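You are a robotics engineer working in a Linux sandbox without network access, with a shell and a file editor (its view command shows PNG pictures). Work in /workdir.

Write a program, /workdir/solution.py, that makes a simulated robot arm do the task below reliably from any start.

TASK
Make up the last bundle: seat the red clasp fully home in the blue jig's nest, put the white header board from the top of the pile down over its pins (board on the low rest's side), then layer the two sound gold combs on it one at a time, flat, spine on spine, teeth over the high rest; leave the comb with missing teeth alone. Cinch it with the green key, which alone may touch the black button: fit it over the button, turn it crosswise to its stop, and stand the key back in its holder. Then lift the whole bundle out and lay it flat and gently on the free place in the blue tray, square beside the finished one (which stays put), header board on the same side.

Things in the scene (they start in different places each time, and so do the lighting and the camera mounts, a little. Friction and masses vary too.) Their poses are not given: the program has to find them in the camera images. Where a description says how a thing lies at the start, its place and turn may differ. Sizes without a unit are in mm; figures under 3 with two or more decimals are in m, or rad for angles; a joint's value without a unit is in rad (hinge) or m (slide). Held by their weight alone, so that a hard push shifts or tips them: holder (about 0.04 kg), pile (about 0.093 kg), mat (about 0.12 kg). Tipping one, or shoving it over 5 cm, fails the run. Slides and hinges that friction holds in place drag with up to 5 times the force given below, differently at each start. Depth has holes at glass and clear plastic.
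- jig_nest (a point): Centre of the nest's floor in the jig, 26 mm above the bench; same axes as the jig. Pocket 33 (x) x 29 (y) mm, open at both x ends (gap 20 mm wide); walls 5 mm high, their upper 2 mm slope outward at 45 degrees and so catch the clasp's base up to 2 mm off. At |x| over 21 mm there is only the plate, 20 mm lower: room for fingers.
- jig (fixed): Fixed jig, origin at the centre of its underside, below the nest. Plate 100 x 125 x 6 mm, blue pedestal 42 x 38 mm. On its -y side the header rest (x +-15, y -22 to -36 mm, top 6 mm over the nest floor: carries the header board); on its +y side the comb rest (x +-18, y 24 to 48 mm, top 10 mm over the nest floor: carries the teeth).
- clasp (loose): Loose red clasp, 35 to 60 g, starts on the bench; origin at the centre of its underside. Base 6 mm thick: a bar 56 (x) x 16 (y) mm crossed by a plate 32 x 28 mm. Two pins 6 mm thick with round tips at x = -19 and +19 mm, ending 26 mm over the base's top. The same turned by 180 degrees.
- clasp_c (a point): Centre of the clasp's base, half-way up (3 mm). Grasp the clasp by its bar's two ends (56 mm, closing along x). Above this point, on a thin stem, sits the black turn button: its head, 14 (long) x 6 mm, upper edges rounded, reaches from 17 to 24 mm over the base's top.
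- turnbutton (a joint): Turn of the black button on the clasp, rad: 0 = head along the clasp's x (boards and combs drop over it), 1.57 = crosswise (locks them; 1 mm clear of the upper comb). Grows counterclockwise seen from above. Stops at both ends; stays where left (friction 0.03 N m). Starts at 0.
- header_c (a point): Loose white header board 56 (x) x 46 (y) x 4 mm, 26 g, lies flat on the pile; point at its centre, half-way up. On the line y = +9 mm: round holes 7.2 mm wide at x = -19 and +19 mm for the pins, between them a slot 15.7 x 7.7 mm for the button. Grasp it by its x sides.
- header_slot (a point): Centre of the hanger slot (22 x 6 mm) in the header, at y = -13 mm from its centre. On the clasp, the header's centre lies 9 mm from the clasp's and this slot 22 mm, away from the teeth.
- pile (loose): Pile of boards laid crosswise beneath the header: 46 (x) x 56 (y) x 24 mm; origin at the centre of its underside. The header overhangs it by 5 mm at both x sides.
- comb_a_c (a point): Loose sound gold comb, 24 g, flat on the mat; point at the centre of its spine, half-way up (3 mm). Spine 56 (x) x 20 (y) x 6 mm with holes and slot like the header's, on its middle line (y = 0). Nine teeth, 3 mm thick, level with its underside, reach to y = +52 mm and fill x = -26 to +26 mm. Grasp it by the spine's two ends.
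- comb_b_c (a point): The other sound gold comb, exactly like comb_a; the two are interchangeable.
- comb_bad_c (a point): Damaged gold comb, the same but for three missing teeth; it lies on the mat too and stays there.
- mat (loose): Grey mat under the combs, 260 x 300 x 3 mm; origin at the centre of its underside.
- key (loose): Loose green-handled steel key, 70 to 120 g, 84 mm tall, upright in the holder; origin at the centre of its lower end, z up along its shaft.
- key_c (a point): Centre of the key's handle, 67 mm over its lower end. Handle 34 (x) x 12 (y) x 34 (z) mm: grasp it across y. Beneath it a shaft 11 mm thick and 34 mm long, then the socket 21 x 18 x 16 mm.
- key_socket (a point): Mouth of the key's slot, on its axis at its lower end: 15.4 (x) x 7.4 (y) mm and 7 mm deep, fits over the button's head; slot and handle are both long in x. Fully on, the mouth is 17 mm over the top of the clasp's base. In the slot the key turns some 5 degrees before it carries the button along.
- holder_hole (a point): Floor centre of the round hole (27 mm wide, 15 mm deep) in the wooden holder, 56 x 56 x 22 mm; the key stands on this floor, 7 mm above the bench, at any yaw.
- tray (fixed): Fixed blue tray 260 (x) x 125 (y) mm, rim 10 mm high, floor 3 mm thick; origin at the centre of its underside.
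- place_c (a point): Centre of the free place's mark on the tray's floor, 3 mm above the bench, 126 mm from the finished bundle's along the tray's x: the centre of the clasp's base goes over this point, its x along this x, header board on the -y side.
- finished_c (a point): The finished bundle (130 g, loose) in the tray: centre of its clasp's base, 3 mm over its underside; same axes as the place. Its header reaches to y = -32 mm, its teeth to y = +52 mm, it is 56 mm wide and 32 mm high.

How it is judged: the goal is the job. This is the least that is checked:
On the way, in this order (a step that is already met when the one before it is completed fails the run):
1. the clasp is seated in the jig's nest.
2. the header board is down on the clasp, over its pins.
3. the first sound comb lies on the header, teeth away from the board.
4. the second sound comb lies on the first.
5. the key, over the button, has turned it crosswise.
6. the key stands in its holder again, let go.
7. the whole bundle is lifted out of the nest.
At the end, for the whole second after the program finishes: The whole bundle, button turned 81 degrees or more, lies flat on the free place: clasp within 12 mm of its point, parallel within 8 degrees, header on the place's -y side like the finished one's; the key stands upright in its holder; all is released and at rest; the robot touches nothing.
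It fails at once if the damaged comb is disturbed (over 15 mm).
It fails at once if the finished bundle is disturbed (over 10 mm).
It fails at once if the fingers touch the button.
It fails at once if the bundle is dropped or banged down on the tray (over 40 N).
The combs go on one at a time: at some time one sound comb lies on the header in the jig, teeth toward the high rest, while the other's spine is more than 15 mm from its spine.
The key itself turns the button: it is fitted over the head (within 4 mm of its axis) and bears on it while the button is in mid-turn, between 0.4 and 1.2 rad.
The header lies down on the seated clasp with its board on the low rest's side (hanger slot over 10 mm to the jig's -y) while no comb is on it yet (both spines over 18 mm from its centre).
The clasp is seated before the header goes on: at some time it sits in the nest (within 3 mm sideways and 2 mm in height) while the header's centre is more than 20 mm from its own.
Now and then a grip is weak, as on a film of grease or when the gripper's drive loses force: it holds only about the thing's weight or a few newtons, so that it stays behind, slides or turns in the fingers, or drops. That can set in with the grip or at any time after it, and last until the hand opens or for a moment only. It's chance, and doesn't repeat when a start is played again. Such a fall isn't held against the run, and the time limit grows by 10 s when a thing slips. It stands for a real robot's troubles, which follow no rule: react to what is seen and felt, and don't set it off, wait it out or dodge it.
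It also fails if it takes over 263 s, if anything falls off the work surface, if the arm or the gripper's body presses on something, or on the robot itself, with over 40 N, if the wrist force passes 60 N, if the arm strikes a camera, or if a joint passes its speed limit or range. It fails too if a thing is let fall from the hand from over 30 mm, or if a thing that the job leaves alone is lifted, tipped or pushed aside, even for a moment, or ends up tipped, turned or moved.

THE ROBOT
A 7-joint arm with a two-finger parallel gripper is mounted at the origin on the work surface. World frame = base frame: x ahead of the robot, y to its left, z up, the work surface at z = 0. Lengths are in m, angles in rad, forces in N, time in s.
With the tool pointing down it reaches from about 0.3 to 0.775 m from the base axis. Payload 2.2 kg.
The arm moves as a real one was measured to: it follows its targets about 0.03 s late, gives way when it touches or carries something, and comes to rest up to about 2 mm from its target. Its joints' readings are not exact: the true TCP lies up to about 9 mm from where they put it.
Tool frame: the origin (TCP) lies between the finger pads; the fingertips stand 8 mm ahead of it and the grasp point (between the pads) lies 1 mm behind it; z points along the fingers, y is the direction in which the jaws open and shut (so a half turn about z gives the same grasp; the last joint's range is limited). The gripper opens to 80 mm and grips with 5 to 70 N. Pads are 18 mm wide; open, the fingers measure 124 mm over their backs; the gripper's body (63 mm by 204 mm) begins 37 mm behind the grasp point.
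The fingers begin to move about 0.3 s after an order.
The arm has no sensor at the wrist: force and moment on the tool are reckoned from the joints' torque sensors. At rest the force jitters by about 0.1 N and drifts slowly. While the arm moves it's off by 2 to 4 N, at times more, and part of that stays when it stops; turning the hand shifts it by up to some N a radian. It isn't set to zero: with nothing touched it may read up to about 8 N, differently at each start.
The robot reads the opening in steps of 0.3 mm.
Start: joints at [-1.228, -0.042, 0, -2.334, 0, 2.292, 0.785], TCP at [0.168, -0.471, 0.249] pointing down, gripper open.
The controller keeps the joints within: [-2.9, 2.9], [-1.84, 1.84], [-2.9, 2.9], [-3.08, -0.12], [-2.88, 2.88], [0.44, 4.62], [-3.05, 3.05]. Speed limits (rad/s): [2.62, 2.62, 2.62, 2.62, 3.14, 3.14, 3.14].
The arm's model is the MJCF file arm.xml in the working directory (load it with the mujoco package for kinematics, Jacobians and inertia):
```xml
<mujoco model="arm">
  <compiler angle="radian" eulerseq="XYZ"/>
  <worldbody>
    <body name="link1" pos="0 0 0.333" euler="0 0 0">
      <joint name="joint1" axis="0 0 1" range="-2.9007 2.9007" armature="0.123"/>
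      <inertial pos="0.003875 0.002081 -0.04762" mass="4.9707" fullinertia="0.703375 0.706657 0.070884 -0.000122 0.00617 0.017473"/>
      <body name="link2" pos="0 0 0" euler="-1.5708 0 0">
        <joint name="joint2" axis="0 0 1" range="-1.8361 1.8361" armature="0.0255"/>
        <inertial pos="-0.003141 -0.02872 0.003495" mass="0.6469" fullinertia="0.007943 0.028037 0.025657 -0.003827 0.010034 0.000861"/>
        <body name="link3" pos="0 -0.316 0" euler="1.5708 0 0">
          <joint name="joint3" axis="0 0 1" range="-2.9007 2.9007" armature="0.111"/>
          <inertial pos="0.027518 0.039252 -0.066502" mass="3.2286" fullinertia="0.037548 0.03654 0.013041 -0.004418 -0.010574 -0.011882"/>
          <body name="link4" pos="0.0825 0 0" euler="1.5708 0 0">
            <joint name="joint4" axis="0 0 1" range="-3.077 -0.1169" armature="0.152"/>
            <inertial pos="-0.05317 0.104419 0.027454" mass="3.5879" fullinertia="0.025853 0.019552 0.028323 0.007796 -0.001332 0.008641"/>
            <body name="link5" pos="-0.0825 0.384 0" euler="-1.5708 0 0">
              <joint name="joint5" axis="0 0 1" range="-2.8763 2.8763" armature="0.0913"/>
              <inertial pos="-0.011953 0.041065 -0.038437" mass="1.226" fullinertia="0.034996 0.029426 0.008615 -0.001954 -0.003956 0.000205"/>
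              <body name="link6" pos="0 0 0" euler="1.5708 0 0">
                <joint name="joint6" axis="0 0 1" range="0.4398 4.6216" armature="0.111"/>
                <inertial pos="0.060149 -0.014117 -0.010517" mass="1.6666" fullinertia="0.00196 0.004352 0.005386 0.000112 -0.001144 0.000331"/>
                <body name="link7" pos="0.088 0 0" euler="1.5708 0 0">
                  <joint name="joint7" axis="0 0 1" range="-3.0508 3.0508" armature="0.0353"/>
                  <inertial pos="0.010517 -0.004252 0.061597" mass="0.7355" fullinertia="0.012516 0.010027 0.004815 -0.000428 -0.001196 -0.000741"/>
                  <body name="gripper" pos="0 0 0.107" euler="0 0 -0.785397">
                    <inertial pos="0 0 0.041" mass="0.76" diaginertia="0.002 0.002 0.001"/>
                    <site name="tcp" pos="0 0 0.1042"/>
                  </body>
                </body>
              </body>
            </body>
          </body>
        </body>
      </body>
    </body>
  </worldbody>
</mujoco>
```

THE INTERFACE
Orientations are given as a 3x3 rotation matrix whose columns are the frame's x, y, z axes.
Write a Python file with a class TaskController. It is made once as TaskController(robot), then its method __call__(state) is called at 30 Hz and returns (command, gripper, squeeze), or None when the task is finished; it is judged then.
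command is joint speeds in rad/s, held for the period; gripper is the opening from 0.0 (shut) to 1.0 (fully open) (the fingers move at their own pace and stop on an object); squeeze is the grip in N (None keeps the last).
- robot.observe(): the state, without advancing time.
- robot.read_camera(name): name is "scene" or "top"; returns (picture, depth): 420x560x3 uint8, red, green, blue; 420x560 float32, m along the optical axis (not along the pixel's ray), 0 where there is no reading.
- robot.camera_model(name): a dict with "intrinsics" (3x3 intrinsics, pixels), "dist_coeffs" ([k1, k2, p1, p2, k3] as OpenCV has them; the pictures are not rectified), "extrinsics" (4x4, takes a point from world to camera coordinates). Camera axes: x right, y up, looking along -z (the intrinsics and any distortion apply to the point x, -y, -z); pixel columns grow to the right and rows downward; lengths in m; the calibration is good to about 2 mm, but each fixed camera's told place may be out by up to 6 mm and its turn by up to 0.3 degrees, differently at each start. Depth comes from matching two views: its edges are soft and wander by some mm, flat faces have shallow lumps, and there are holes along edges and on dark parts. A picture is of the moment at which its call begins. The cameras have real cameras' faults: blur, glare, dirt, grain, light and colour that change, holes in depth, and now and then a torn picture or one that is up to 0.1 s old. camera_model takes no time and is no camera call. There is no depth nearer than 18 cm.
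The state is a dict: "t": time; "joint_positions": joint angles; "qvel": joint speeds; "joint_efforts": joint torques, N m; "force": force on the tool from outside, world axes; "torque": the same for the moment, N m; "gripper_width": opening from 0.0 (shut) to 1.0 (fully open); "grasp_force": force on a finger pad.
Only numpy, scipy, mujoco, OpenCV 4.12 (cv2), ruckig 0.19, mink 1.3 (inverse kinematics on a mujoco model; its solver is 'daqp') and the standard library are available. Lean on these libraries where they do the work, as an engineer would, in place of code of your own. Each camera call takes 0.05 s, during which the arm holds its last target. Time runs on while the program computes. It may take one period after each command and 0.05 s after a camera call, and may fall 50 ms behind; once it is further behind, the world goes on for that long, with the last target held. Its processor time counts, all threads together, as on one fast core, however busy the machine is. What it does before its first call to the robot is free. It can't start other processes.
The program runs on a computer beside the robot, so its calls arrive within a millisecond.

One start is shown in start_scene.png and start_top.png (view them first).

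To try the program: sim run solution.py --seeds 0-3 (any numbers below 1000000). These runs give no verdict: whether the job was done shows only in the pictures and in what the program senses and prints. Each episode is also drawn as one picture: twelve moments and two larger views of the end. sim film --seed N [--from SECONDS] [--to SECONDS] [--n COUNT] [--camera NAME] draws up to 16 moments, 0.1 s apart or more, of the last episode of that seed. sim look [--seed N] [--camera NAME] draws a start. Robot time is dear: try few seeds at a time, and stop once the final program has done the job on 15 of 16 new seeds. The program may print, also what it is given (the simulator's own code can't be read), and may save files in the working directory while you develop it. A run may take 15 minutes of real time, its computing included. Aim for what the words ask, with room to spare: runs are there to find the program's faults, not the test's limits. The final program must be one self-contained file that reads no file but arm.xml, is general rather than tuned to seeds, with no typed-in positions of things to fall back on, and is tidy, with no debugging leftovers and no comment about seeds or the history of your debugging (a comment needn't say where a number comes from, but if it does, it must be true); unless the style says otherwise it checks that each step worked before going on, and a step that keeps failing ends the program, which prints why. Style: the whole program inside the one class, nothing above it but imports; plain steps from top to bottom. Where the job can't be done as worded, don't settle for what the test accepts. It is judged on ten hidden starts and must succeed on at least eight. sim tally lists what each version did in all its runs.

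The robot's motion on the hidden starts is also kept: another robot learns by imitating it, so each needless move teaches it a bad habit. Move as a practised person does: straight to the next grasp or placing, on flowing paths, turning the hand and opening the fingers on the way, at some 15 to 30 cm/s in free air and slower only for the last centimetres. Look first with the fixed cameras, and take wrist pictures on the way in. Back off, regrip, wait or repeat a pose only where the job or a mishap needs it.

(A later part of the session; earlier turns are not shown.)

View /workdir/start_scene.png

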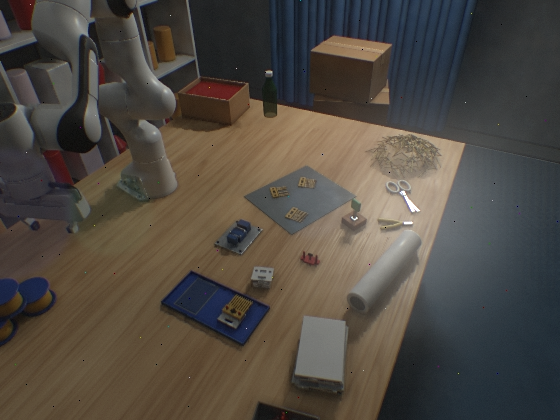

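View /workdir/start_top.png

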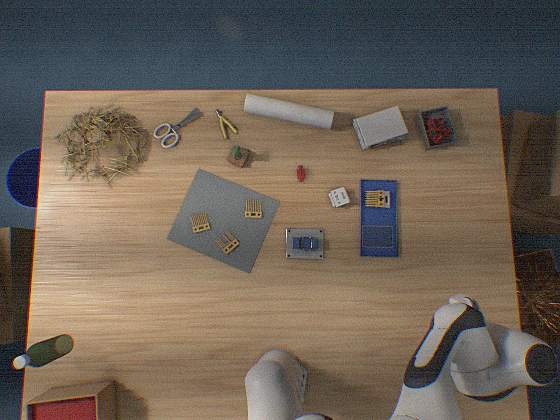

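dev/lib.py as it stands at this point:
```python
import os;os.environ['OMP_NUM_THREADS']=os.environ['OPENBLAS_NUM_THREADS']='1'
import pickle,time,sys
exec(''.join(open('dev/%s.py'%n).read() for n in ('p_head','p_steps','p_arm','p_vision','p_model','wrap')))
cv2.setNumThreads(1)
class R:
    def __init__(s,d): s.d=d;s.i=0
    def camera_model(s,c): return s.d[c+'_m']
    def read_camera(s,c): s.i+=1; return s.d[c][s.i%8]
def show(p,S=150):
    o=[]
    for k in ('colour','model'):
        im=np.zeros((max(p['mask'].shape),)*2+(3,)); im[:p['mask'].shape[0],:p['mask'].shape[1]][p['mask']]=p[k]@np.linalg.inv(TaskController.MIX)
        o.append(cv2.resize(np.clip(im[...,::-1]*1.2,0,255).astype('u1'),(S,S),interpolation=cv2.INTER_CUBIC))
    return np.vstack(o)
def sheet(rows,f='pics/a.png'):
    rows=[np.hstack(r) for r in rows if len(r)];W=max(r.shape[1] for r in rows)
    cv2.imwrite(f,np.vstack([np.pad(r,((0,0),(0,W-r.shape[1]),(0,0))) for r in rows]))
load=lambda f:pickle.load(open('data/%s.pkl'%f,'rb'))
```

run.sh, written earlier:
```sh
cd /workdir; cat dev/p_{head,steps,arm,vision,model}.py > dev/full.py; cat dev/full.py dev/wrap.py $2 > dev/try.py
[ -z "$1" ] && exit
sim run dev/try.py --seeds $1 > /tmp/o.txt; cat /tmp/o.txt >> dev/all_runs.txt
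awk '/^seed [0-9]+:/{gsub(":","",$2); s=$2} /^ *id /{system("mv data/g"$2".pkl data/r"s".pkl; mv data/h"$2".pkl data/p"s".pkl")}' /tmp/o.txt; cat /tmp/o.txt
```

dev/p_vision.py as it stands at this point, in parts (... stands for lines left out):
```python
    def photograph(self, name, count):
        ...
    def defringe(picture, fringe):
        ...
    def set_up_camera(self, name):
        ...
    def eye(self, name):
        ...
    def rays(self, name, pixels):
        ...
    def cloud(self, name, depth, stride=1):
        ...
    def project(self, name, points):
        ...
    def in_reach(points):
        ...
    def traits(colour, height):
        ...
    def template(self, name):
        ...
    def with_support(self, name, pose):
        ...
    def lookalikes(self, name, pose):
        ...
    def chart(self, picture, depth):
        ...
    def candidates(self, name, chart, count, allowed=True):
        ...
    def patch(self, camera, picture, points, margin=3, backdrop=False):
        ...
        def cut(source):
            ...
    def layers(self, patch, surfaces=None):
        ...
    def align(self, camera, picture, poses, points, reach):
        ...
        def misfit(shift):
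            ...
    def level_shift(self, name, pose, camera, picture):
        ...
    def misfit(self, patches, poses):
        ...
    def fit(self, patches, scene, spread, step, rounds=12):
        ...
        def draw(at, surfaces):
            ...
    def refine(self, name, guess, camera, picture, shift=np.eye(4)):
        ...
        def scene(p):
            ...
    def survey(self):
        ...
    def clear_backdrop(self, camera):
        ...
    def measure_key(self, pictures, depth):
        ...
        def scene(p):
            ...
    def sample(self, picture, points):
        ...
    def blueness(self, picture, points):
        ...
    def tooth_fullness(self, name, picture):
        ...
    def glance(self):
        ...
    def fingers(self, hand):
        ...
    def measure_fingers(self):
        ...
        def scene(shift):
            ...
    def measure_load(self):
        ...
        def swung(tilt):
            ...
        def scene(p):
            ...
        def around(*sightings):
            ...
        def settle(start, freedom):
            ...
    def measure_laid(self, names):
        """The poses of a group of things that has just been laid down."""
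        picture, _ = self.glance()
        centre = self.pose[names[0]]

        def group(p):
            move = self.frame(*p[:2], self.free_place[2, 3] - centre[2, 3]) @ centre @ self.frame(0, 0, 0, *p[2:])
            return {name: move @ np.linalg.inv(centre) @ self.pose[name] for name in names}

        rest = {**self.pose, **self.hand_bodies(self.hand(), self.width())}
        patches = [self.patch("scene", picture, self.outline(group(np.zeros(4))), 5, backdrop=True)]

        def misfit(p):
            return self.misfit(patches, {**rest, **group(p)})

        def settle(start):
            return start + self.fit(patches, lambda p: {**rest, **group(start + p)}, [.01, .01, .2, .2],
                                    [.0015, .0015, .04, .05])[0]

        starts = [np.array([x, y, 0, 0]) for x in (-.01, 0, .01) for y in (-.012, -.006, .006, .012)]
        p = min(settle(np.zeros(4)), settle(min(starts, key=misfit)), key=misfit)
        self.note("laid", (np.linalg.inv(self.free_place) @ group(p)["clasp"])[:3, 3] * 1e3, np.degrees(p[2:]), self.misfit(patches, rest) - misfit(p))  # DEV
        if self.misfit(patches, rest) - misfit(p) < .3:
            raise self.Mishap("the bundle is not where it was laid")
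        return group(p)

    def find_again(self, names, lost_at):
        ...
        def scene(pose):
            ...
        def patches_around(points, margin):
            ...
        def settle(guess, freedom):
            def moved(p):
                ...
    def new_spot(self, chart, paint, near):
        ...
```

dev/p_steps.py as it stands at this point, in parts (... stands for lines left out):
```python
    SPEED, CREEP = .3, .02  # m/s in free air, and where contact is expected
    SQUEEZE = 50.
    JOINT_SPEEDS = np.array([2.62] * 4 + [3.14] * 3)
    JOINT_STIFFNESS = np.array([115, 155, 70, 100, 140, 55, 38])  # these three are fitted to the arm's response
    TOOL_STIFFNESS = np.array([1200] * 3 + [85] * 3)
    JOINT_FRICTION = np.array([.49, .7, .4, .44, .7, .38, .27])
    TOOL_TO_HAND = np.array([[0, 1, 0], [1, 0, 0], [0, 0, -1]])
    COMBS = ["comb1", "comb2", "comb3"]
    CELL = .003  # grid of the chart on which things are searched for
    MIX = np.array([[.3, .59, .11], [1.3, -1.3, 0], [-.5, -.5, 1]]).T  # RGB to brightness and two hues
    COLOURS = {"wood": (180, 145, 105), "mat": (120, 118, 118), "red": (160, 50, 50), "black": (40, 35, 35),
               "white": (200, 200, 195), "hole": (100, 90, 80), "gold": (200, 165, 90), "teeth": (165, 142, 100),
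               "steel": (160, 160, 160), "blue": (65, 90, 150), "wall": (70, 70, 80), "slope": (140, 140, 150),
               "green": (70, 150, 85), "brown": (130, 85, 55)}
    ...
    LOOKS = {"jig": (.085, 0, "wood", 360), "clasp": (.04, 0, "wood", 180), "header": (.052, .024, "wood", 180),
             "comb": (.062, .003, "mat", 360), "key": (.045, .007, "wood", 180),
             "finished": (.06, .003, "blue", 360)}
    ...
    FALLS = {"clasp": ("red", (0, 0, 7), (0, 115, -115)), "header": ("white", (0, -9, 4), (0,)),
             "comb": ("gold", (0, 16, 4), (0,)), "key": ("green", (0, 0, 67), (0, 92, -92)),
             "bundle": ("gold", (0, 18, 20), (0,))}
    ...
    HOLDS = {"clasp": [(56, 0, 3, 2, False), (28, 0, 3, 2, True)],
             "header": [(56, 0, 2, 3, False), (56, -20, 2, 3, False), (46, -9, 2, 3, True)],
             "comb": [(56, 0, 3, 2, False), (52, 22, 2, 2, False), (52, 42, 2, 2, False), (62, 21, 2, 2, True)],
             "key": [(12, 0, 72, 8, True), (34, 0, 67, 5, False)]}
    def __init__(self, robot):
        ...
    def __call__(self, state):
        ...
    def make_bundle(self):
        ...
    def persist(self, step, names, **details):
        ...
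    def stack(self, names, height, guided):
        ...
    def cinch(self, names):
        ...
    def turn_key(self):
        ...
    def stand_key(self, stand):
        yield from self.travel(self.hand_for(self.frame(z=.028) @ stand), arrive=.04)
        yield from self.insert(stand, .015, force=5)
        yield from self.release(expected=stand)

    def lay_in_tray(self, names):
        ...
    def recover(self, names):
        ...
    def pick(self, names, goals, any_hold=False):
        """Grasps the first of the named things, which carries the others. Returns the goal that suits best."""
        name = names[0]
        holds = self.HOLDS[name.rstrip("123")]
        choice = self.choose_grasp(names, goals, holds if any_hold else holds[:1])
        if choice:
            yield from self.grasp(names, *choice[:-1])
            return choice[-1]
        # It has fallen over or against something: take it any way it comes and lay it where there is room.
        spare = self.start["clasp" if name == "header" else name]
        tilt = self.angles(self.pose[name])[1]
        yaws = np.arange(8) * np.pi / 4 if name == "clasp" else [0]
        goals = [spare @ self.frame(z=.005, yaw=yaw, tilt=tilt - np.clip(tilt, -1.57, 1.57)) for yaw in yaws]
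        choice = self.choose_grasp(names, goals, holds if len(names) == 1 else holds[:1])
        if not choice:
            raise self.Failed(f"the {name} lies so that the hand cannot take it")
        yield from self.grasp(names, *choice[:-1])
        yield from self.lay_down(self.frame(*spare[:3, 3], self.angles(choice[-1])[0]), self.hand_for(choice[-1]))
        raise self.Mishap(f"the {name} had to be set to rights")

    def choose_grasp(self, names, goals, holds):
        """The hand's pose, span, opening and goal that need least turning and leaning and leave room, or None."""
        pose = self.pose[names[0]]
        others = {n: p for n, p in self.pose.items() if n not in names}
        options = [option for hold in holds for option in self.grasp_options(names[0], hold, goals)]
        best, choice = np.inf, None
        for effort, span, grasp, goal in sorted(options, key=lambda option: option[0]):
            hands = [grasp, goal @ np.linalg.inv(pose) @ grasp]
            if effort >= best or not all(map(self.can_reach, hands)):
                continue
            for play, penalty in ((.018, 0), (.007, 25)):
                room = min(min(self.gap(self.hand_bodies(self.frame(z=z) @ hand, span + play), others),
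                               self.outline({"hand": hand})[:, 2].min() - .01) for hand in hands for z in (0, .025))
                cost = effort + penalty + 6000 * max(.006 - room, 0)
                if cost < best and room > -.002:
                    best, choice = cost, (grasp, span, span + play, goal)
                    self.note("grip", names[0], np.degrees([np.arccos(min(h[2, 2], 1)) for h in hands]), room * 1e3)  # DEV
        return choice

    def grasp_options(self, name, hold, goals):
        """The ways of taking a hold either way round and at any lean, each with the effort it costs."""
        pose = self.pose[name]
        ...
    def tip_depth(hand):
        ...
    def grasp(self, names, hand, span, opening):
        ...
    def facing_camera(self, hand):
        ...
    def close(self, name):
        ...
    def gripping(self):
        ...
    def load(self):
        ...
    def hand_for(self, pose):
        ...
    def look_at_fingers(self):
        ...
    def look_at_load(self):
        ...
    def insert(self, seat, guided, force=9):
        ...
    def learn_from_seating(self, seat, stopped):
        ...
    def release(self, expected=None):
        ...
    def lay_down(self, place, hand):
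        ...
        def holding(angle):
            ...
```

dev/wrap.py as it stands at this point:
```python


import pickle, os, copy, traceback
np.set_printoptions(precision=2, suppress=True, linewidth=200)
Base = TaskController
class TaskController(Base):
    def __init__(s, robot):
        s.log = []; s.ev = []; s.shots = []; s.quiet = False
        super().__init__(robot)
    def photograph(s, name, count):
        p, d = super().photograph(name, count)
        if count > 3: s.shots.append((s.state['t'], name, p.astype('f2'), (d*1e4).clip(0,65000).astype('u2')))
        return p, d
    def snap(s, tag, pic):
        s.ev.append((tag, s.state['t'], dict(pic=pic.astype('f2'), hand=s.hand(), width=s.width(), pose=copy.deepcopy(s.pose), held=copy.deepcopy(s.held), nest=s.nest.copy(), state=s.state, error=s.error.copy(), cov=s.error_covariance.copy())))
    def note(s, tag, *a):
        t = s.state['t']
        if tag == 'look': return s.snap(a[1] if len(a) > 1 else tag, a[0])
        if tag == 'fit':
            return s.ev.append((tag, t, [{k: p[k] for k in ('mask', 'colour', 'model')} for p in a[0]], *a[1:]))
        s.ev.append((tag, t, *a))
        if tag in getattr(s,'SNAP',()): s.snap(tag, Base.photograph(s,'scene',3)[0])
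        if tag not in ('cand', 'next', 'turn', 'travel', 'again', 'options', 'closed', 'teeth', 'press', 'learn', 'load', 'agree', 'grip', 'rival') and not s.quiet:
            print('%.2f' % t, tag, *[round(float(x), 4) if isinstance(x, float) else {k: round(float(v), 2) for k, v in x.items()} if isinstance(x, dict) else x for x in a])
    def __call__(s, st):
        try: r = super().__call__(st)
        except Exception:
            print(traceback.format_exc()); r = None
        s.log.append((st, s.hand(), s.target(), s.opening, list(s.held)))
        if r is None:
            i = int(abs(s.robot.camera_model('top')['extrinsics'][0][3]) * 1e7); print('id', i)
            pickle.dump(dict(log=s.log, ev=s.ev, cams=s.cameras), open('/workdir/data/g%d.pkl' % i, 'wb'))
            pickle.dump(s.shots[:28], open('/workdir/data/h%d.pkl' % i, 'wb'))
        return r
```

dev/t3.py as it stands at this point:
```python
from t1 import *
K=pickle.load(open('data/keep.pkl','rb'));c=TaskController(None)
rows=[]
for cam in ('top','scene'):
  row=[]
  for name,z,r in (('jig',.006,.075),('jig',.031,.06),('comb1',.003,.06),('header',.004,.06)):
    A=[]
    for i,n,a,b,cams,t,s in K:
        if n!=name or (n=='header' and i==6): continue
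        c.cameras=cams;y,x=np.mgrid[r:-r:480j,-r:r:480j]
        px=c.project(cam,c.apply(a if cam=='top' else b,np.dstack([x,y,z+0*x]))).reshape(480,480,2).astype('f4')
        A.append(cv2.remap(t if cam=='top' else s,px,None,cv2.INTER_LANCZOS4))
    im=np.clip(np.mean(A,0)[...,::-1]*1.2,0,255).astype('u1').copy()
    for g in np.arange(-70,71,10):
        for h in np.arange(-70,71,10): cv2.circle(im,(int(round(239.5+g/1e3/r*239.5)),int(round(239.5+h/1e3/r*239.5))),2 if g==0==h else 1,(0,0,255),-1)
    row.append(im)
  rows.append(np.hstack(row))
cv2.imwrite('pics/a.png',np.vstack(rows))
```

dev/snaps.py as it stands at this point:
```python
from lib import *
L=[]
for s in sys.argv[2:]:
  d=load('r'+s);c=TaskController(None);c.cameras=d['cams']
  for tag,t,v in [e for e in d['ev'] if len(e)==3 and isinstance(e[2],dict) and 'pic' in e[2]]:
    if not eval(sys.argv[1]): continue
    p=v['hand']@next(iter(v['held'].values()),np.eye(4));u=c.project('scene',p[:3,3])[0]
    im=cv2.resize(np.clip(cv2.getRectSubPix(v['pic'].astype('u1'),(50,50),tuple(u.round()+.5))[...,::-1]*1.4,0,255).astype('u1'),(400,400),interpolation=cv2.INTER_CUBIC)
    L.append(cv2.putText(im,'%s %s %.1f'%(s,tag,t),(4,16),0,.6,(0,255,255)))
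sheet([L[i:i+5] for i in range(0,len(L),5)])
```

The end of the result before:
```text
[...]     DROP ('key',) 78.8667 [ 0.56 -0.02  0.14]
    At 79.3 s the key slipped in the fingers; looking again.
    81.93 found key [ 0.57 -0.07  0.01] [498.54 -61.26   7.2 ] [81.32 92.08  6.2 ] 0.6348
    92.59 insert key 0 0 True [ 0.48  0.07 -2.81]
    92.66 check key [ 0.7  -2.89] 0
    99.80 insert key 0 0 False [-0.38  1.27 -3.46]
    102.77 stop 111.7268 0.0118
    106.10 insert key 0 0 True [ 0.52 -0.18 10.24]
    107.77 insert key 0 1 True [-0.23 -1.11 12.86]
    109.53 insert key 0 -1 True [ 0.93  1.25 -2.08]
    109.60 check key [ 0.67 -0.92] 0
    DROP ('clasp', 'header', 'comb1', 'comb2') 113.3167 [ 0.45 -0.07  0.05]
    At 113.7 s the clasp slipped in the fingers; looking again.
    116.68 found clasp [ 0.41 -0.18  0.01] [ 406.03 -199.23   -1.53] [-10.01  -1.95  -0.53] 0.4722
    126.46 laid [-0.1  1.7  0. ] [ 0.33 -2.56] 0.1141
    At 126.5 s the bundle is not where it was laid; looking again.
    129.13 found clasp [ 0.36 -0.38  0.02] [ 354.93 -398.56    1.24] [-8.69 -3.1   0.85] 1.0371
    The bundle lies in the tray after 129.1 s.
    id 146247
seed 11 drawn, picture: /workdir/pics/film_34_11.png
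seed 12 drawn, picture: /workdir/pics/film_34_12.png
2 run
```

```bash
cd /workdir; python - <<'E'
exec(open('dev/ed.py').read())
V.r("        rest = {**self.pose, **self.hand_bodies(self.hand(), self.width())}\n","        rest = {name: pose for name, pose in self.pose.items() if name not in names}\n        rest.update(self.hand_bodies(self.hand(), self.width()))\n")
S.r("        yield from self.release(expected=stand)\n",'        yield from self.release(expected=stand)\n        self.pose["key"][2, 3] = stand[2, 3]\n')
E
cat > dev/t7.py <<'E'
from lib import *
d=load('r11');c=TaskController(None);e=[e for e in d['ev'] if e[0]=='again'][-1];c.pose=e[6];c.state=d['log'][-1][0];c.q=c.state['joint_positions']
for yaw in range(0,360,20):
    c.pose['clasp']=c.frame(.53,-.115,.0157,np.radians(yaw),np.radians(-115));tilt=np.radians(-115)
    goals=[c.frame(.59,-.27,.005,y,tilt+1.57) for y in np.arange(8)*np.pi/4]
    O=list(c.grasp_options('clasp',c.HOLDS['clasp'][0],goals));h=min(O,key=lambda o:o[0])[2]
    q,_,m=c.solve(np.array([np.arctan2(h[1,3],h[0,3]),.4,0,-2,0,2.4,c.wrist(h)]),h,15)
    print(yaw,len(O),sum(c.can_reach(o[2]) for o in O),q,abs(m).max().round(4),c.gap(c.hand_bodies(h,.07),{k:v for k,v in c.pose.items() if k!='clasp'}))
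E
python dev/t7.py
```

```text
Traceback (most recent call last):
  File "/workdir/dev/t7.py", line 6, in <module>
    O=list(c.grasp_options('clasp',c.HOLDS['clasp'][0],goals));h=min(O,key=lambda o:o[0])[2]
  File "<string>", line 266, in grasp_options
  File "<string>", line 698, in eye
KeyError: 'scene'
```

```bash
cd /workdir; sed -i "s/c=TaskController(None);/c=TaskController(None);c.cameras=d['cams'];/" dev/t7.py; python dev/t7.py
```

```text
0 48 24 [ 0.02  0.62 -0.05 -2.1  -1.18  2.31  0.21] 0.0 0.01989157317539989
20 48 0 [-0.01  0.57 -0.08 -2.2  -1.58  2.48  0.25] 0.0 0.014809035658235797
40 48 0 [-0.04  0.55 -0.11 -2.24 -2.06  2.63  0.37] 0.0 0.008455336381196554
60 48 0 [-0.16  0.53 -0.05 -2.23 -2.68  2.73  3.  ] 0.5916 0.00695242478737656
80 48 48 [-0.31  0.78  0.08 -2.46 -0.02  4.01  0.71] 0.0 0.007952424786376557
100 48 0 [-0.39  0.55  0.14 -2.23  2.5   2.72 -2.13] 0.0 0.007952424786376557
120 24 0 [-0.39  0.55  0.1  -2.24  1.94  2.59 -1.91] 0.0 0.017337714404557357
140 48 0 [-0.43  0.58  0.07 -2.19  1.48  2.44 -1.8 ] 0.0 0.02
160 48 48 [-0.45  0.63  0.05 -2.07  1.1   2.27 -1.77] 0.0 0.02
180 48 48 [-0.45  0.71  0.03 -1.92  0.8   2.08 -1.81] 0.0 0.02
200 48 48 [-0.41  0.79  0.02 -1.74  0.56  1.89 -1.89] 0.0 0.012857837805619273
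220 48 48 [-0.36  0.87  0.01 -1.58  0.36  1.73 -2.02] 0.0 0.012857837805619273
240 48 48 [-0.29  0.93  0.01 -1.46  0.17  1.61  0.95] 0.0 0.00695242478737656
260 48 48 [-0.2   0.94 -0.   -1.42 -0.02  1.58  0.76] 0.0 0.00795242478637655
280 48 48 [-0.13  0.92 -0.01 -1.48 -0.21  1.63  0.58] 0.0 0.007952424786376552
300 24 24 [-0.06  0.85 -0.02 -1.61 -0.4   1.76  0.42] 0.0 0.008857837809619261
320 48 24 [-0.    0.77 -0.02 -1.78 -0.61  1.93  0.3 ] 0.0 0.009307567452071612
340 48 24 [ 0.02  0.69 -0.04 -1.96 -0.87  2.12  0.22] 0.0 0.01747562601168655
```

```bash
cd /workdir; python - <<'E'
exec(open('dev/ed.py').read())
S.cut("        if choice:\n","    def choose_grasp",'''        if not choice:
            yield from self.set_to_rights(names, holds if len(names) == 1 else holds[:1])
            raise self.Mishap(f"the {name} had to be laid afresh")
        yield from self.grasp(names, *choice[:-1])
        return choice[-1]

    def set_to_rights(self, names, holds):
        """Takes a thing that has fallen over or against something any way it comes, and lays it on free ground."""
        name = names[0]
        free = self.start[name if name in self.COMBS else "clasp"]
        tilt = self.angles(self.pose[name])[1]
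        if name == "key":  # lying crosswise to the arm, it is easiest to raise
            bearing = np.arctan2(free[1, 3], free[0, 3])
            goals = [self.frame(*free[:2, 3], .009, bearing + yaw, tilt) @ self.frame(z=-.045) for yaw in (0, np.pi)]
        elif name == "clasp":  # once over its edge, it drops onto its base by itself
            goals = [free @ self.frame(z=.01, yaw=yaw, tilt=tilt - np.clip(tilt, -turn, turn))
                     for yaw in np.arange(8) * np.pi / 4 for turn in (1.2,)]
        else:
            goals = [self.frame(z=.003) @ free]
        choice = self.choose_grasp(names, goals, holds)
        if not choice:
            raise self.Failed(f"the {name} lies so that the hand cannot take it")
        *grasp, goal = choice
        yield from self.grasp(names, *grasp)
        place = goal if name == "key" else self.frame(*free[:3, 3], self.angles(goal)[0])
        yield from self.lay_down(place, self.hand_for(goal))

''')
S.r('''np.clip(tilt, -turn, turn))
                     for yaw in np.arange(8) * np.pi / 4 for turn in (1.2,)]''','''np.clip(tilt, -1.2, 1.2))
                     for yaw in np.arange(8) * np.pi / 4]''')
W.r(", 'rival')",")")
E
cat > dev/x_tilt.py <<'E'
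    def grasp(s,names,hand,span,opening):
        done=s.__dict__.setdefault('done',[]);k=tuple(names)
        if k in done or len(k)>1: return (yield from super().grasp(names,hand,span,opening))
        a=np.radians([22,-30,16,40,11][len(done)]);done.append(k);P=s.pose[names[0]]
        if names[0]!='key': a*=np.sign(hand[:3,0]@P[:3,0])
        T=s.frame(z=-.006,tilt=a)@s.frame(z=.006);h=s.frame(z=.008*abs(np.sin(a))*(names[0]!='key'))@hand@T
        yield from super().grasp(names,h,span,opening)
        s.held={names[0]:np.linalg.inv(hand)@P};print('TILT',k,np.degrees(a))
E
bash dev/run.sh 11 dev/x_drop.py; bash dev/run.sh 13-14 dev/x_tilt.py
```

```text
seed 11: ran (15.62 s, 3.47 s of it while the program computed)
  peaks : {'wrist_N': 8.34, 'joint_speed': 0.41}
  printed:
    DROP ('clasp',) 9.0083 [ 0.57 -0.16  0.06]
    At 9.4 s the clasp slipped in the fingers; looking again.
    12.41 found clasp [ 0.55 -0.09  0.02] [542.29 -85.07  17.39] [ 95.54 115.77 -13.24] 0.7917
    Stopped at 12.4 s: the clasp lies so that the hand cannot take it
    id 106309
seed 11 drawn, picture: /workdir/pics/film_35_11.png
1 run
seed 13: ran (146.22 s, 15.22 s of it while the program computed)
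  peaks : {'wrist_N': 24.2, 'joint_speed': 0.85}
  printed:
    TILT ('clasp',) -22.0
    9.61 rival [ 0.99 -3.47  4.16 -5.   18.7 ] 0.3112
    At 9.6 s the clasp has turned in the fingers; looking again.
    15.63 found clasp [ 0.63 -0.18  0.01] [ 628.27 -179.73    0.7 ] [172.73  -0.31   0.18] 1.5268
    24.01 insert clasp 0 0 True [ 0.08  0.63 -0.59]
    24.07 check clasp [0.92 0.  ] 0
    27.96 WEAK header 0.0469 0.0074
    At 28.0 s the fingers got no firm hold of the header; looking again.
    30.69 found header [ 0.38 -0.02  0.  ] [ 365.58 -215.99   24.51] [2.85 0.15 0.4 ] 0.3838
    40.29 insert header 0 0 True [ 0.08 -0.46 -0.07]
    40.36 check header [ 0.6  -1.23] 0
    TILT ('comb2',) 16.0
    At 44.9 s the comb2 slipped in the fingers; looking again.
    47.74 found comb2 [0.33 0.33 0.01] [330.26 332.51   2.84] [-141.59    0.27   -0.  ] 1.1928
    58.07 insert comb2 0 0 True [ 0.32  0.99 -0.34]
    58.13 check comb2 [-0.5  -0.38] 0
    TILT ('comb1',) 40.0
    65.80 insert comb1 0 0 True [ 2.83  3.04 17.97]
    66.17 rival [ -1.95  -0.9   -3.27  -2.75 -22.52] 0.1423
    At 66.2 s the comb1 has turned in the fingers; looking again.
    72.77 found comb1 None [520.69 326.83   2.89] [97.1  -0.86 -0.46] 1.405
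    81.38 insert comb1 0 0 True [ 0.45 -0.22  0.5 ]
    81.44 check comb1 [ 0.74 -0.57] 0
    TILT ('key',) 11.0
    86.28 rival [-0.68  0.49 -1.37  0.56 -8.44] 0.1484
    88.28 insert key 0 0 True [ 0.9   0.5  -1.37]
    91.08 stop 108.862 0.0118
    94.28 insert key 0 0 True [ 0.67  0.28 13.5 ]
    95.62 insert key 0 1 True [-0.25  1.63 14.15]
    96.66 insert key 0 -1 True [-0.27 -1.31 14.48]
    97.72 insert key 1 0 True [ 1.37 -0.65 14.31]
    98.76 insert key -1 0 True [-1.63 -0.06 14.01]
    99.83 insert key -1 1 True [-1.37  1.32 13.59]
    100.96 insert key 1 -1 True [ 1.05 -1.42 14.31]
    102.16 insert key 1 1 True [ 1.8   0.86 13.88]
    103.29 insert key -1 -1 True [-1.82 -0.99 13.77]
    104.49 insert key 0 2 True [ 0.59  2.69 13.49]
    105.76 insert key 0 -2 True [-0.05 -2.2  13.78]
    106.92 insert key 2 0 True [ 3.38 -0.75 13.97]
    108.26 insert key -2 0 True [-2.85  0.07 12.9 ]
    At 108.6 s the key does not go home; looking again.
    113.19 found key [0.63 0.12 0.03] [689.94 103.8   23.93] [ 68.91 -93.09  11.79] 0.3152
    118.97 WEAK key 0.0249 0.0584
    At 119.0 s the fingers got no firm hold of the key; looking again.
    122.17 found key [0.62 0.12 0.03] [690.05 104.12  24.05] [ 69.42 -93.1   10.64] 0.3777
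    128.02 WEAK key 0.0249 0.028
    At 128.0 s the fingers got no firm hold of the key; looking again.
    131.22 found key [0.63 0.12 0.03] [690.07 103.9   23.81] [-110.27   92.91  -12.7 ] 0.3896
    136.57 WEAK key 0.0249 0.012
    At 136.6 s the fingers got no firm hold of the key; looking again.
    139.77 found key [0.63 0.12 0.03] [690.13 104.37  23.88] [-108.66   91.38  -10.5 ] 0.3891
    144.87 WEAK key 0.0249 0.0
    Stopped at 144.9 s: five tries failed, the last because the fingers got no firm hold of the key
    id 36782
seed 14: ran (218.25 s, 18.77 s of it while the program computed)
  peaks : {'wrist_N': 23.72, 'joint_speed': 0.88}
  printed:
    8.24 WEAK clasp 0.0469 0.0407
    At 8.2 s the fingers got no firm hold of the clasp; looking again.
    11.38 found clasp [ 0.58 -0.17  0.01] [ 593.18 -154.97    0.86] [40.82 -2.47 -0.29] 1.5704
    20.22 insert clasp 0 0 True [ 0.89  0.03 -0.55]
    20.28 check clasp [0.94 0.41] 0
    TILT ('header',) 29.999999999999996
    24.56 rival [ -2.42  -1.44  -2.16  -1.31 -25.07] 0.1102
    At 24.6 s the header has turned in the fingers; looking again.
    30.30 found header [0.56 0.13 0.  ] [548.92 -52.51  24.73] [-11.74   0.94   1.22] 0.638
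    At 35.8 s the header slipped in the fingers; looking again.
    38.80 found header [0.55 0.13 0.  ] [553.04 -52.45  24.29] [-13.19   0.7    0.3 ] 0.6422
    47.44 insert header 0 0 True [ 0.45 -0.01  0.85]
    47.51 check header [ 0.04 -0.81] 0
    TILT ('comb1',) 16.0
    55.73 insert comb1 0 0 True [1.36 0.54 5.59]
    57.96 insert comb1 0 1 True [0.58 1.76 5.29]
    59.79 insert comb1 0 -1 True [ 1.06 -0.22  5.21]
    61.59 insert comb1 1 0 True [1.64 1.03 5.07]
    63.69 insert comb1 -1 0 True [ 0.13 -0.04  0.75]
    63.76 check comb1 [-0.71  0.38] 0
    TILT ('comb2',) -40.0
    70.95 insert comb2 0 0 True [ 1.43  1.35 18.99]
    71.18 rival [-1.6  -1.66 -1.43 -3.35 23.39] 0.0169
    72.33 insert comb2 0 1 True [ 1.91  1.22 19.07]
    73.10 insert comb2 0 -1 True [ 1.62 -0.39 19.39]
    73.87 insert comb2 1 0 True [ 3.67  0.83 19.67]
    74.70 insert comb2 -1 0 True [ 0.27  0.01 19.61]
    75.50 insert comb2 -1 1 True [ 0.1   0.88 19.35]
    76.20 insert comb2 1 -1 True [ 2.62 -0.06 20.07]
    77.30 insert comb2 1 1 True [ 3.66  3.02 17.24]
    78.40 insert comb2 -1 -1 True [-0.16 -0.8  18.45]
    79.40 insert comb2 0 2 True [ 1.74  2.83 17.62]
    80.30 insert comb2 0 -2 True [ 1.27 -1.56 19.22]
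    81.13 insert comb2 2 0 True [ 5.22  1.16 18.47]
    82.13 insert comb2 -2 0 True [-1.99 -0.48 18.29]
    At 82.3 s the comb2 does not go home; looking again.
    87.63 found comb2 [0.52 0.25 0.01] [531.29 255.45   4.43] [176.77   3.7   -1.95] 1.2122
    95.56 rival [-1.75 -1.6  -1.72 -3.72 -0.  ] 0.099
    97.56 insert comb2 0 0 True [-0.05  0.26 -0.61]
    97.62 check comb2 [ 0.19 -0.67] 0
    TILT ('key',) 11.0
    102.47 rival [ -3.2    0.54  -2.22   0.78 -10.7 ] 0.2179
    104.80 insert key 0 0 True [ 0.54  0.96 -0.69]
    107.73 stop 111.1538 0.0118
    110.93 insert key 0 0 True [ 0.41  0.1  14.23]
    112.42 insert key 0 1 True [ 0.69  1.96 14.08]
    113.58 insert key 0 -1 True [ 0.23 -0.57 14.23]
    114.72 insert key 1 0 True [ 1.42  0.35 14.3 ]
    115.92 insert key -1 0 True [-1.02  0.78 13.55]
    117.05 insert key -1 1 True [-1.39  2.37 13.28]
    118.25 insert key 1 -1 True [ 1.17 -1.12 14.07]
    119.35 insert key 1 1 True [ 1.66  1.52 13.68]
    120.52 insert key -1 -1 True [-1.63 -0.44 13.27]
    121.68 insert key 0 2 True [ 0.46  2.9  13.17]
    122.98 insert key 0 -2 True [ 0.35 -1.75 13.44]
    124.05 insert key 2 0 True [ 2.9  -0.68 13.82]
    125.38 insert key -2 0 True [-2.87  0.71 12.1 ]
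    At 125.7 s the key does not go home; looking again.
    130.18 found key [ 0.67 -0.    0.07] [689.16 -10.64  18.3 ] [ -5.53  -6.54 -25.19] 0.702
    138.07 insert key 0 0 True [ 0.62  0.1  18.03]
    139.17 insert key 0 1 True [ 0.26  1.14 18.16]
    139.90 insert key 0 -1 True [ 0.46 -1.02 18.17]
    140.70 insert key 1 0 True [ 1.84 -0.29 18.18]
    141.57 insert key -1 0 True [-0.06  0.14 18.15]
    142.37 insert key -1 1 True [-0.41  1.24 18.16]
    143.07 insert key 1 -1 True [ 1.44 -1.1  18.19]
    143.80 insert key 1 1 True [ 2.18  0.97 18.18]
    144.53 insert key -1 -1 True [-0.49 -0.98 18.14]
    145.33 insert key 0 2 True [ 0.82  2.51 18.18]
    146.10 insert key 0 -2 True [ 0.34 -2.31 18.16]
    146.83 insert key 2 0 True [ 3.29 -0.49 18.21]
    147.63 insert key -2 0 True [-2.22  0.26 18.13]
    At 147.8 s the key does not go home; looking again.
    152.70 found key [ 0.67 -0.    0.09] [660.55  -5.05  24.3 ] [172.16   1.3    1.78] 0.6461
    159.56 insert key 0 0 True [ 0.81  0.27 17.22]
    160.64 insert key 0 1 True [ 0.35 -1.45 17.12]
    161.54 insert key 0 -1 True [ 0.86  1.5  17.16]
    162.41 insert key 1 0 True [-0.8   0.15 17.13]
    163.11 insert key -1 0 True [ 1.86 -0.1  17.37]
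    164.11 insert key -1 1 True [ 2.07 -1.89 17.13]
    165.07 insert key 1 -1 True [-0.67  1.76 17.14]
    165.91 insert key 1 1 True [-1.34 -1.26 17.1 ]
    166.68 insert key -1 -1 True [ 2.08  1.45 17.44]
    167.71 insert key 0 2 True [ 0.27 -2.99 17.07]
    168.51 insert key 0 -2 True [ 0.96  2.99 17.41]
    169.54 insert key 2 0 True [-2.44  0.47 17.07]
    170.51 insert key -2 0 True [ 3.68 -0.46 17.2 ]
    At 170.7 s the key does not go home; looking again.
    174.94 found key [ 0.67 -0.01  0.09] [662.65  -8.04  24.08] [170.56   1.3    0.51] 0.7147
    181.85 insert key 0 0 True [ 0.43  0.23 16.99]
    183.15 insert key 0 1 True [ 0.41 -1.47 17.2 ]
    184.05 insert key 0 -1 True [ 0.85  1.44 17.23]
    184.98 insert key 1 0 True [-0.74  0.23 17.18]
    185.85 insert key -1 0 True [ 2.15 -0.16 17.22]
    186.88 insert key -1 1 True [ 1.95 -1.78 17.16]
    187.75 insert key 1 -1 True [-0.8   1.75 17.18]
    188.72 insert key 1 1 True [-1.12 -1.17 17.16]
    189.62 insert key -1 -1 True [ 2.32  1.37 17.27]
    190.58 insert key 0 2 True [ 0.07 -2.94 17.18]
    191.38 insert key 0 -2 True [ 0.93  2.99 17.43]
    192.35 insert key 2 0 True [-2.32  0.55 17.17]
    193.28 insert key -2 0 True [ 3.62 -0.47 17.26]
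    At 193.5 s the key does not go home; looking again.
    197.75 found key [ 0.68 -0.01  0.08] [663.69 -10.18  23.89] [171.52   1.82   0.65] 0.5195
    204.96 insert key 0 0 True [ 0.64  0.14 16.84]
    206.21 insert key 0 1 True [ 0.29 -1.5  16.95]
    207.07 insert key 0 -1 True [ 0.68  1.48 16.97]
    207.97 insert key 1 0 True [-0.8   0.15 16.98]
    208.81 insert key -1 0 True [ 2.02 -0.18 16.97]
    209.78 insert key -1 1 True [ 1.86 -1.87 16.98]
    210.78 insert key 1 -1 True [-0.72  1.67 16.98]
    211.64 insert key 1 1 True [-1.42 -1.35 16.96]
    212.68 insert key -1 -1 True [ 2.53  1.29 16.98]
    213.61 insert key 0 2 True [ 0.08 -2.95 16.97]
    214.61 insert key 0 -2 True [ 1.05  2.8  16.99]
    215.64 insert key 2 0 True [-2.26  0.5  16.95]
    216.57 insert key -2 0 True [ 3.53 -0.5  16.99]
    Stopped at 216.8 s: five tries failed, the last because the key does not go home
    id 228420
seed 13 drawn, picture: /workdir/pics/film_37_13.png
seed 14 drawn, picture: /workdir/pics/film_37_14.png
2 run
```

```bash
cd /workdir; cp data/r13.pkl data/ct13.pkl; cp data/r14.pkl data/ct14.pkl; cp data/p13.pkl data/cp13.pkl; sed -i "s/v\['pic'\].astype('u1')/v['pic'].clip(0,255).astype('u1')/" dev/snaps.py; python dev/snaps.py "(s=='13' and (62<t<67 or 78<t<80.5 or 94<t<95)) or (s=='14' and (52<t<57 or 68<t<72 or 95<t<96 or 110<t<112))" 13 14; python - <<'E'
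import sys;sys.path.insert(0,'dev')
from lib import *
c=TaskController(None);c.cameras=load('r13')['cams'];L=[]
for t,n,p,_ in load('p13')[-2:]:
    L.append(cv2.resize(cv2.getRectSubPix(p.clip(0,255).astype('u1'),(50,50),tuple(c.project(n,np.array([.65,.11,.02]))[0]))[...,::-1],(400,400),interpolation=2))
sheet([[cv2.imread('pics/a.png')],L])
E
```

View /workdir/pics/a.png

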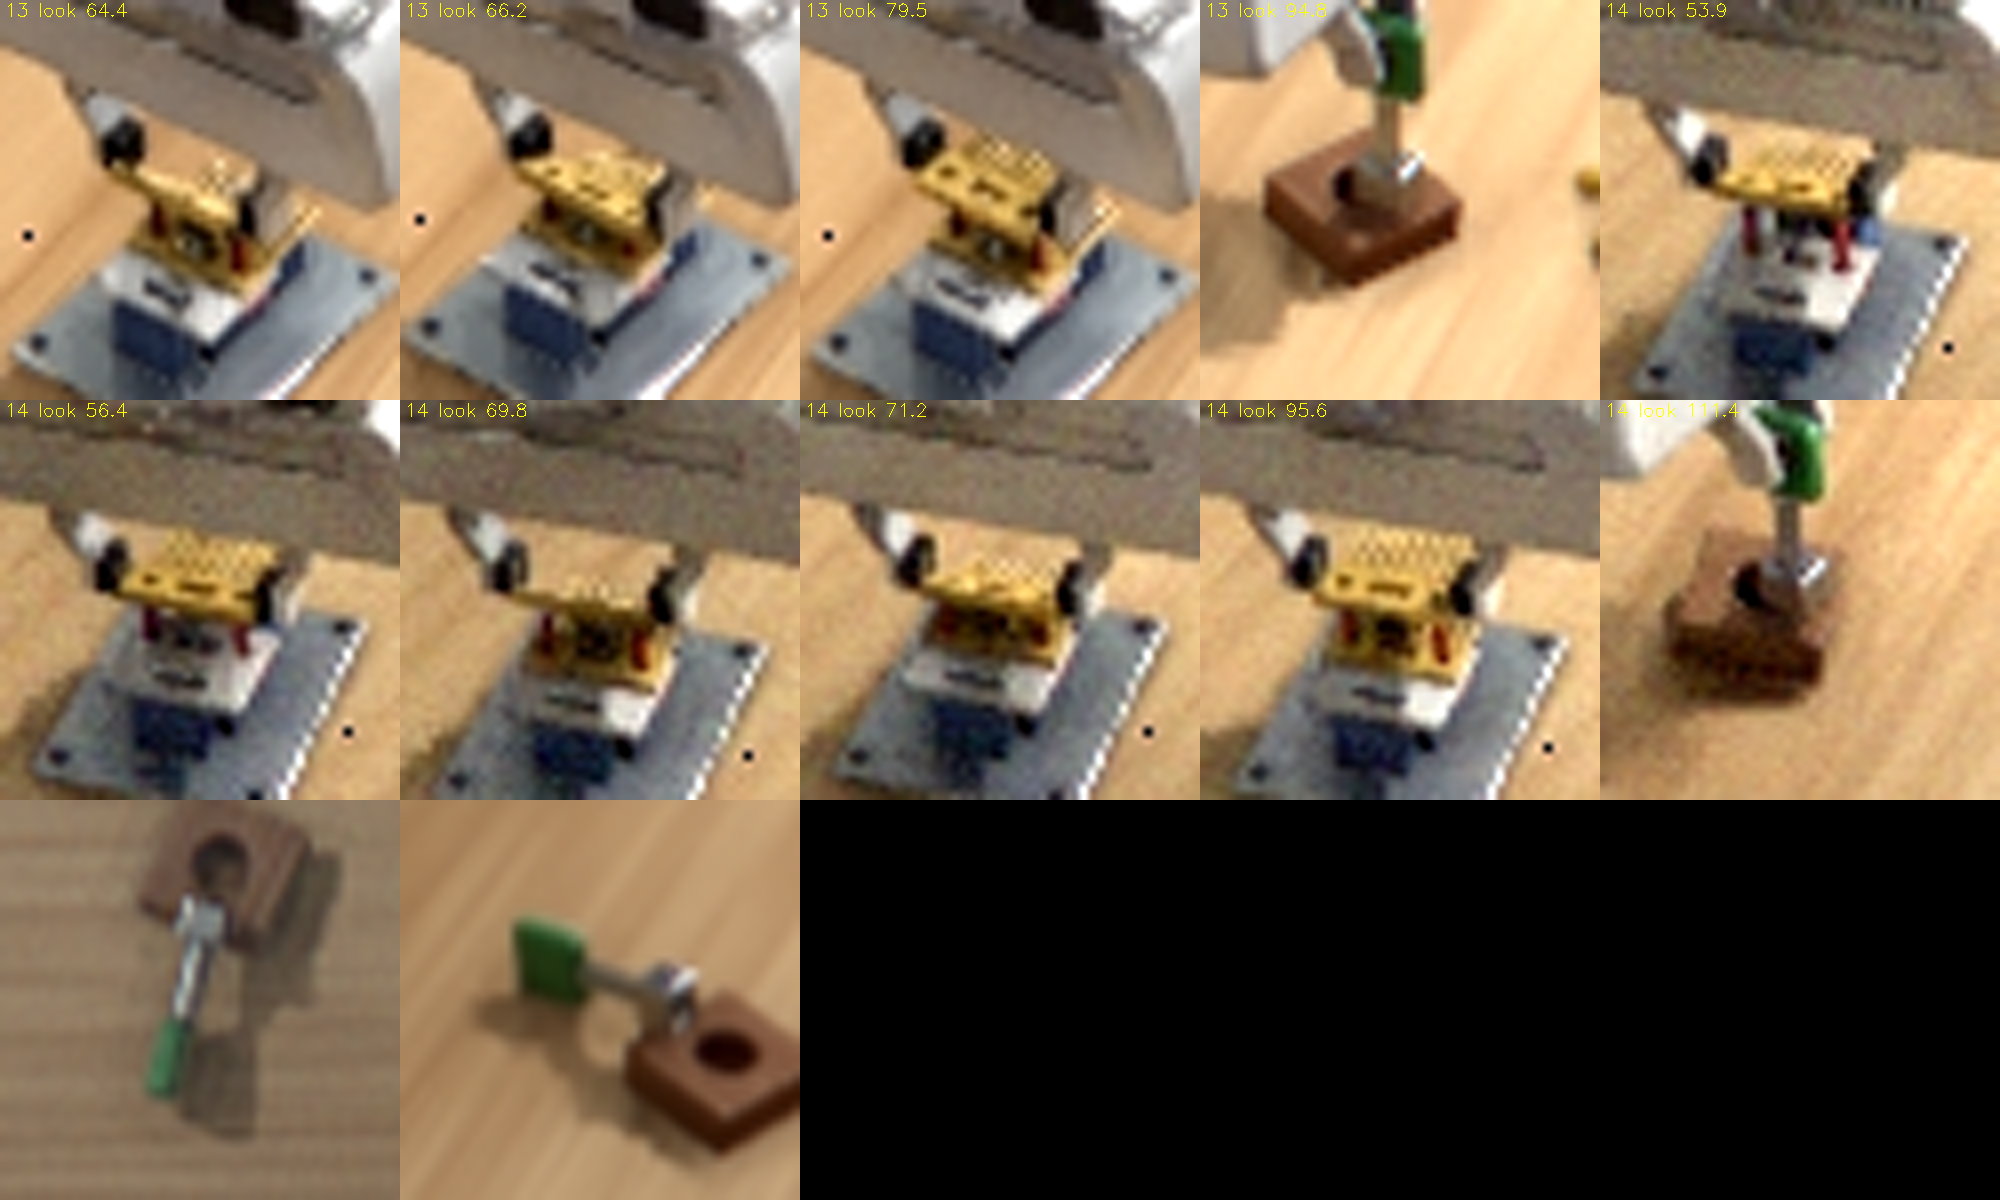

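```bash
cd /workdir; cat > dev/t8.py <<'E'
from lib import *
import multiprocessing as mp
def f(s):
  o='';d=load(s);c=TaskController(None);c.cameras=d['cams']
  for tag,t,v in [e for e in d['ev'] if len(e)==3 and isinstance(e[2],dict) and 'pic' in e[2]]:
    if not v['held'] or list(v['held'])[0][:2]!='co' or v['hand'][2,3]<.06: continue
    c.state=v['state'];hand=v['hand'];pic=v['pic'].astype('f4');n,I=list(v['held'].items())[0]
    r=hand[:3,3]-c.eye('scene');r/=np.linalg.norm(r);u=np.cross(r,[0,0,1]);u/=np.linalg.norm(u);A=np.array([u,np.cross(u,r)])
    def scene(p,a): return {**v['pose'],**c.hand_bodies(c.frame(*p[:2]@A)@hand,v['width']),n:c.frame(*p[2:]@A)@hand@I@c.frame(z=.003,tilt=a)@c.frame(z=-.003)}
    S=scene(np.zeros(4),0);pa=[c.patch('scene',pic,c.outline({k:S[k] for k in ('finger+','finger-',n)}),backdrop=True)]
    pb=[c.patch('scene',pic,c.apply(S[n],np.array([[x,y,z] for x in(-.024,.02) for y in (-.01,.03) for z in (0,.006)])),1,backdrop=True)]
    m=[]
    for a in np.radians([0,-12,-24,-40,-60]):
        p=c.fit(pa,lambda p:scene(p,a),[.005]*4,[.0015]*4)[0];m.append([c.misfit(q,scene(p,a)) for q in (pa,pb)])
    m=np.array(m).T;o+='%s %.1f %s %s\n'%(s,t,m[0,0]-m[0,1:],m[1,0]-m[1,1:])
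  return o
print(''.join(mp.Pool(4).map(f,['ct13','ct14','r1','r5','r6','r7','r8','r9','r12'])))
E
python dev/t8.py
```

```text
ct13 56.1 [-0.03 -0.09 -0.18 -0.19] [-0.08 -0.16 -0.23 -0.4 ]
ct13 64.4 [ 0.03  0.07 -0.05  0.01] [0.03 0.21 0.1  0.12]
ct13 66.2 [ 0.03  0.13 -0.01 -0.02] [ 0.1   0.44  0.   -0.03]
ct13 79.5 [-0.04 -0.15 -0.17 -0.19] [-0.01 -0.27 -0.23 -0.29]
ct14 53.9 [ 0.    0.03 -0.14 -0.14] [ 0.09  0.1  -0.21 -0.22]
ct14 56.4 [-0.01 -0.11 -0.18 -0.17] [ 0.04 -0.17 -0.31 -0.34]
ct14 69.8 [-0.01 -0.01 -0.12 -0.01] [ 0.06  0.07 -0.14 -0.01]
ct14 71.2 [ 0.01  0.02 -0.08 -0.03] [ 0.1   0.23 -0.06 -0.01]
ct14 95.6 [ 0.07 -0.03 -0.1  -0.04] [ 0.12 -0.04 -0.07 -0.05]
r1 24.2 [-0.16 -0.22 -0.29 -0.36] [-0.05 -0.08 -0.21 -0.61]
r1 32.0 [-0.15 -0.2  -0.28 -0.24] [-0.04 -0.06 -0.26 -0.3 ]
r5 24.4 [-0.03 -0.15 -0.27 -0.23] [-0.04 -0.13 -0.32 -0.24]
r5 33.2 [-0.01 -0.08 -0.17 -0.15] [ 0.02  0.   -0.15 -0.12]
r6 23.3 [-0.02 -0.14 -0.29 -0.26] [-0.04 -0.15 -0.17 -0.21]
r6 31.3 [-0.04 -0.13 -0.2  -0.12] [-0.1  -0.27 -0.3  -0.23]
r7 23.0 [-0.08 -0.21 -0.4  -0.45] [-0.04 -0.06 -0.33 -0.52]
r7 31.1 [-0.08 -0.21 -0.34 -0.32] [-0.06 -0.1  -0.3  -0.39]
r8 22.5 [-0.03 -0.18 -0.35 -0.32] [-0.06 -0.28 -0.42 -0.36]
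r8 30.8 [-0.03 -0.1  -0.21 -0.16] [-0.11 -0.23 -0.35 -0.23]
r9 22.6 [-0.06 -0.25 -0.34 -0.33] [ 0.1  -0.08 -0.26 -0.27]
r9 29.8 [-0.1  -0.25 -0.34 -0.3 ] [-0.03 -0.14 -0.32 -0.32]
r12 51.5 [-0.01 -0.   -0.01 -0.03] [-0.03 -0.09 -0.1  -0.2 ]
r12 73.0 [-0.18 -0.41 -0.52 -0.5 ] [-0.23 -0.35 -0.41 -0.38]
```

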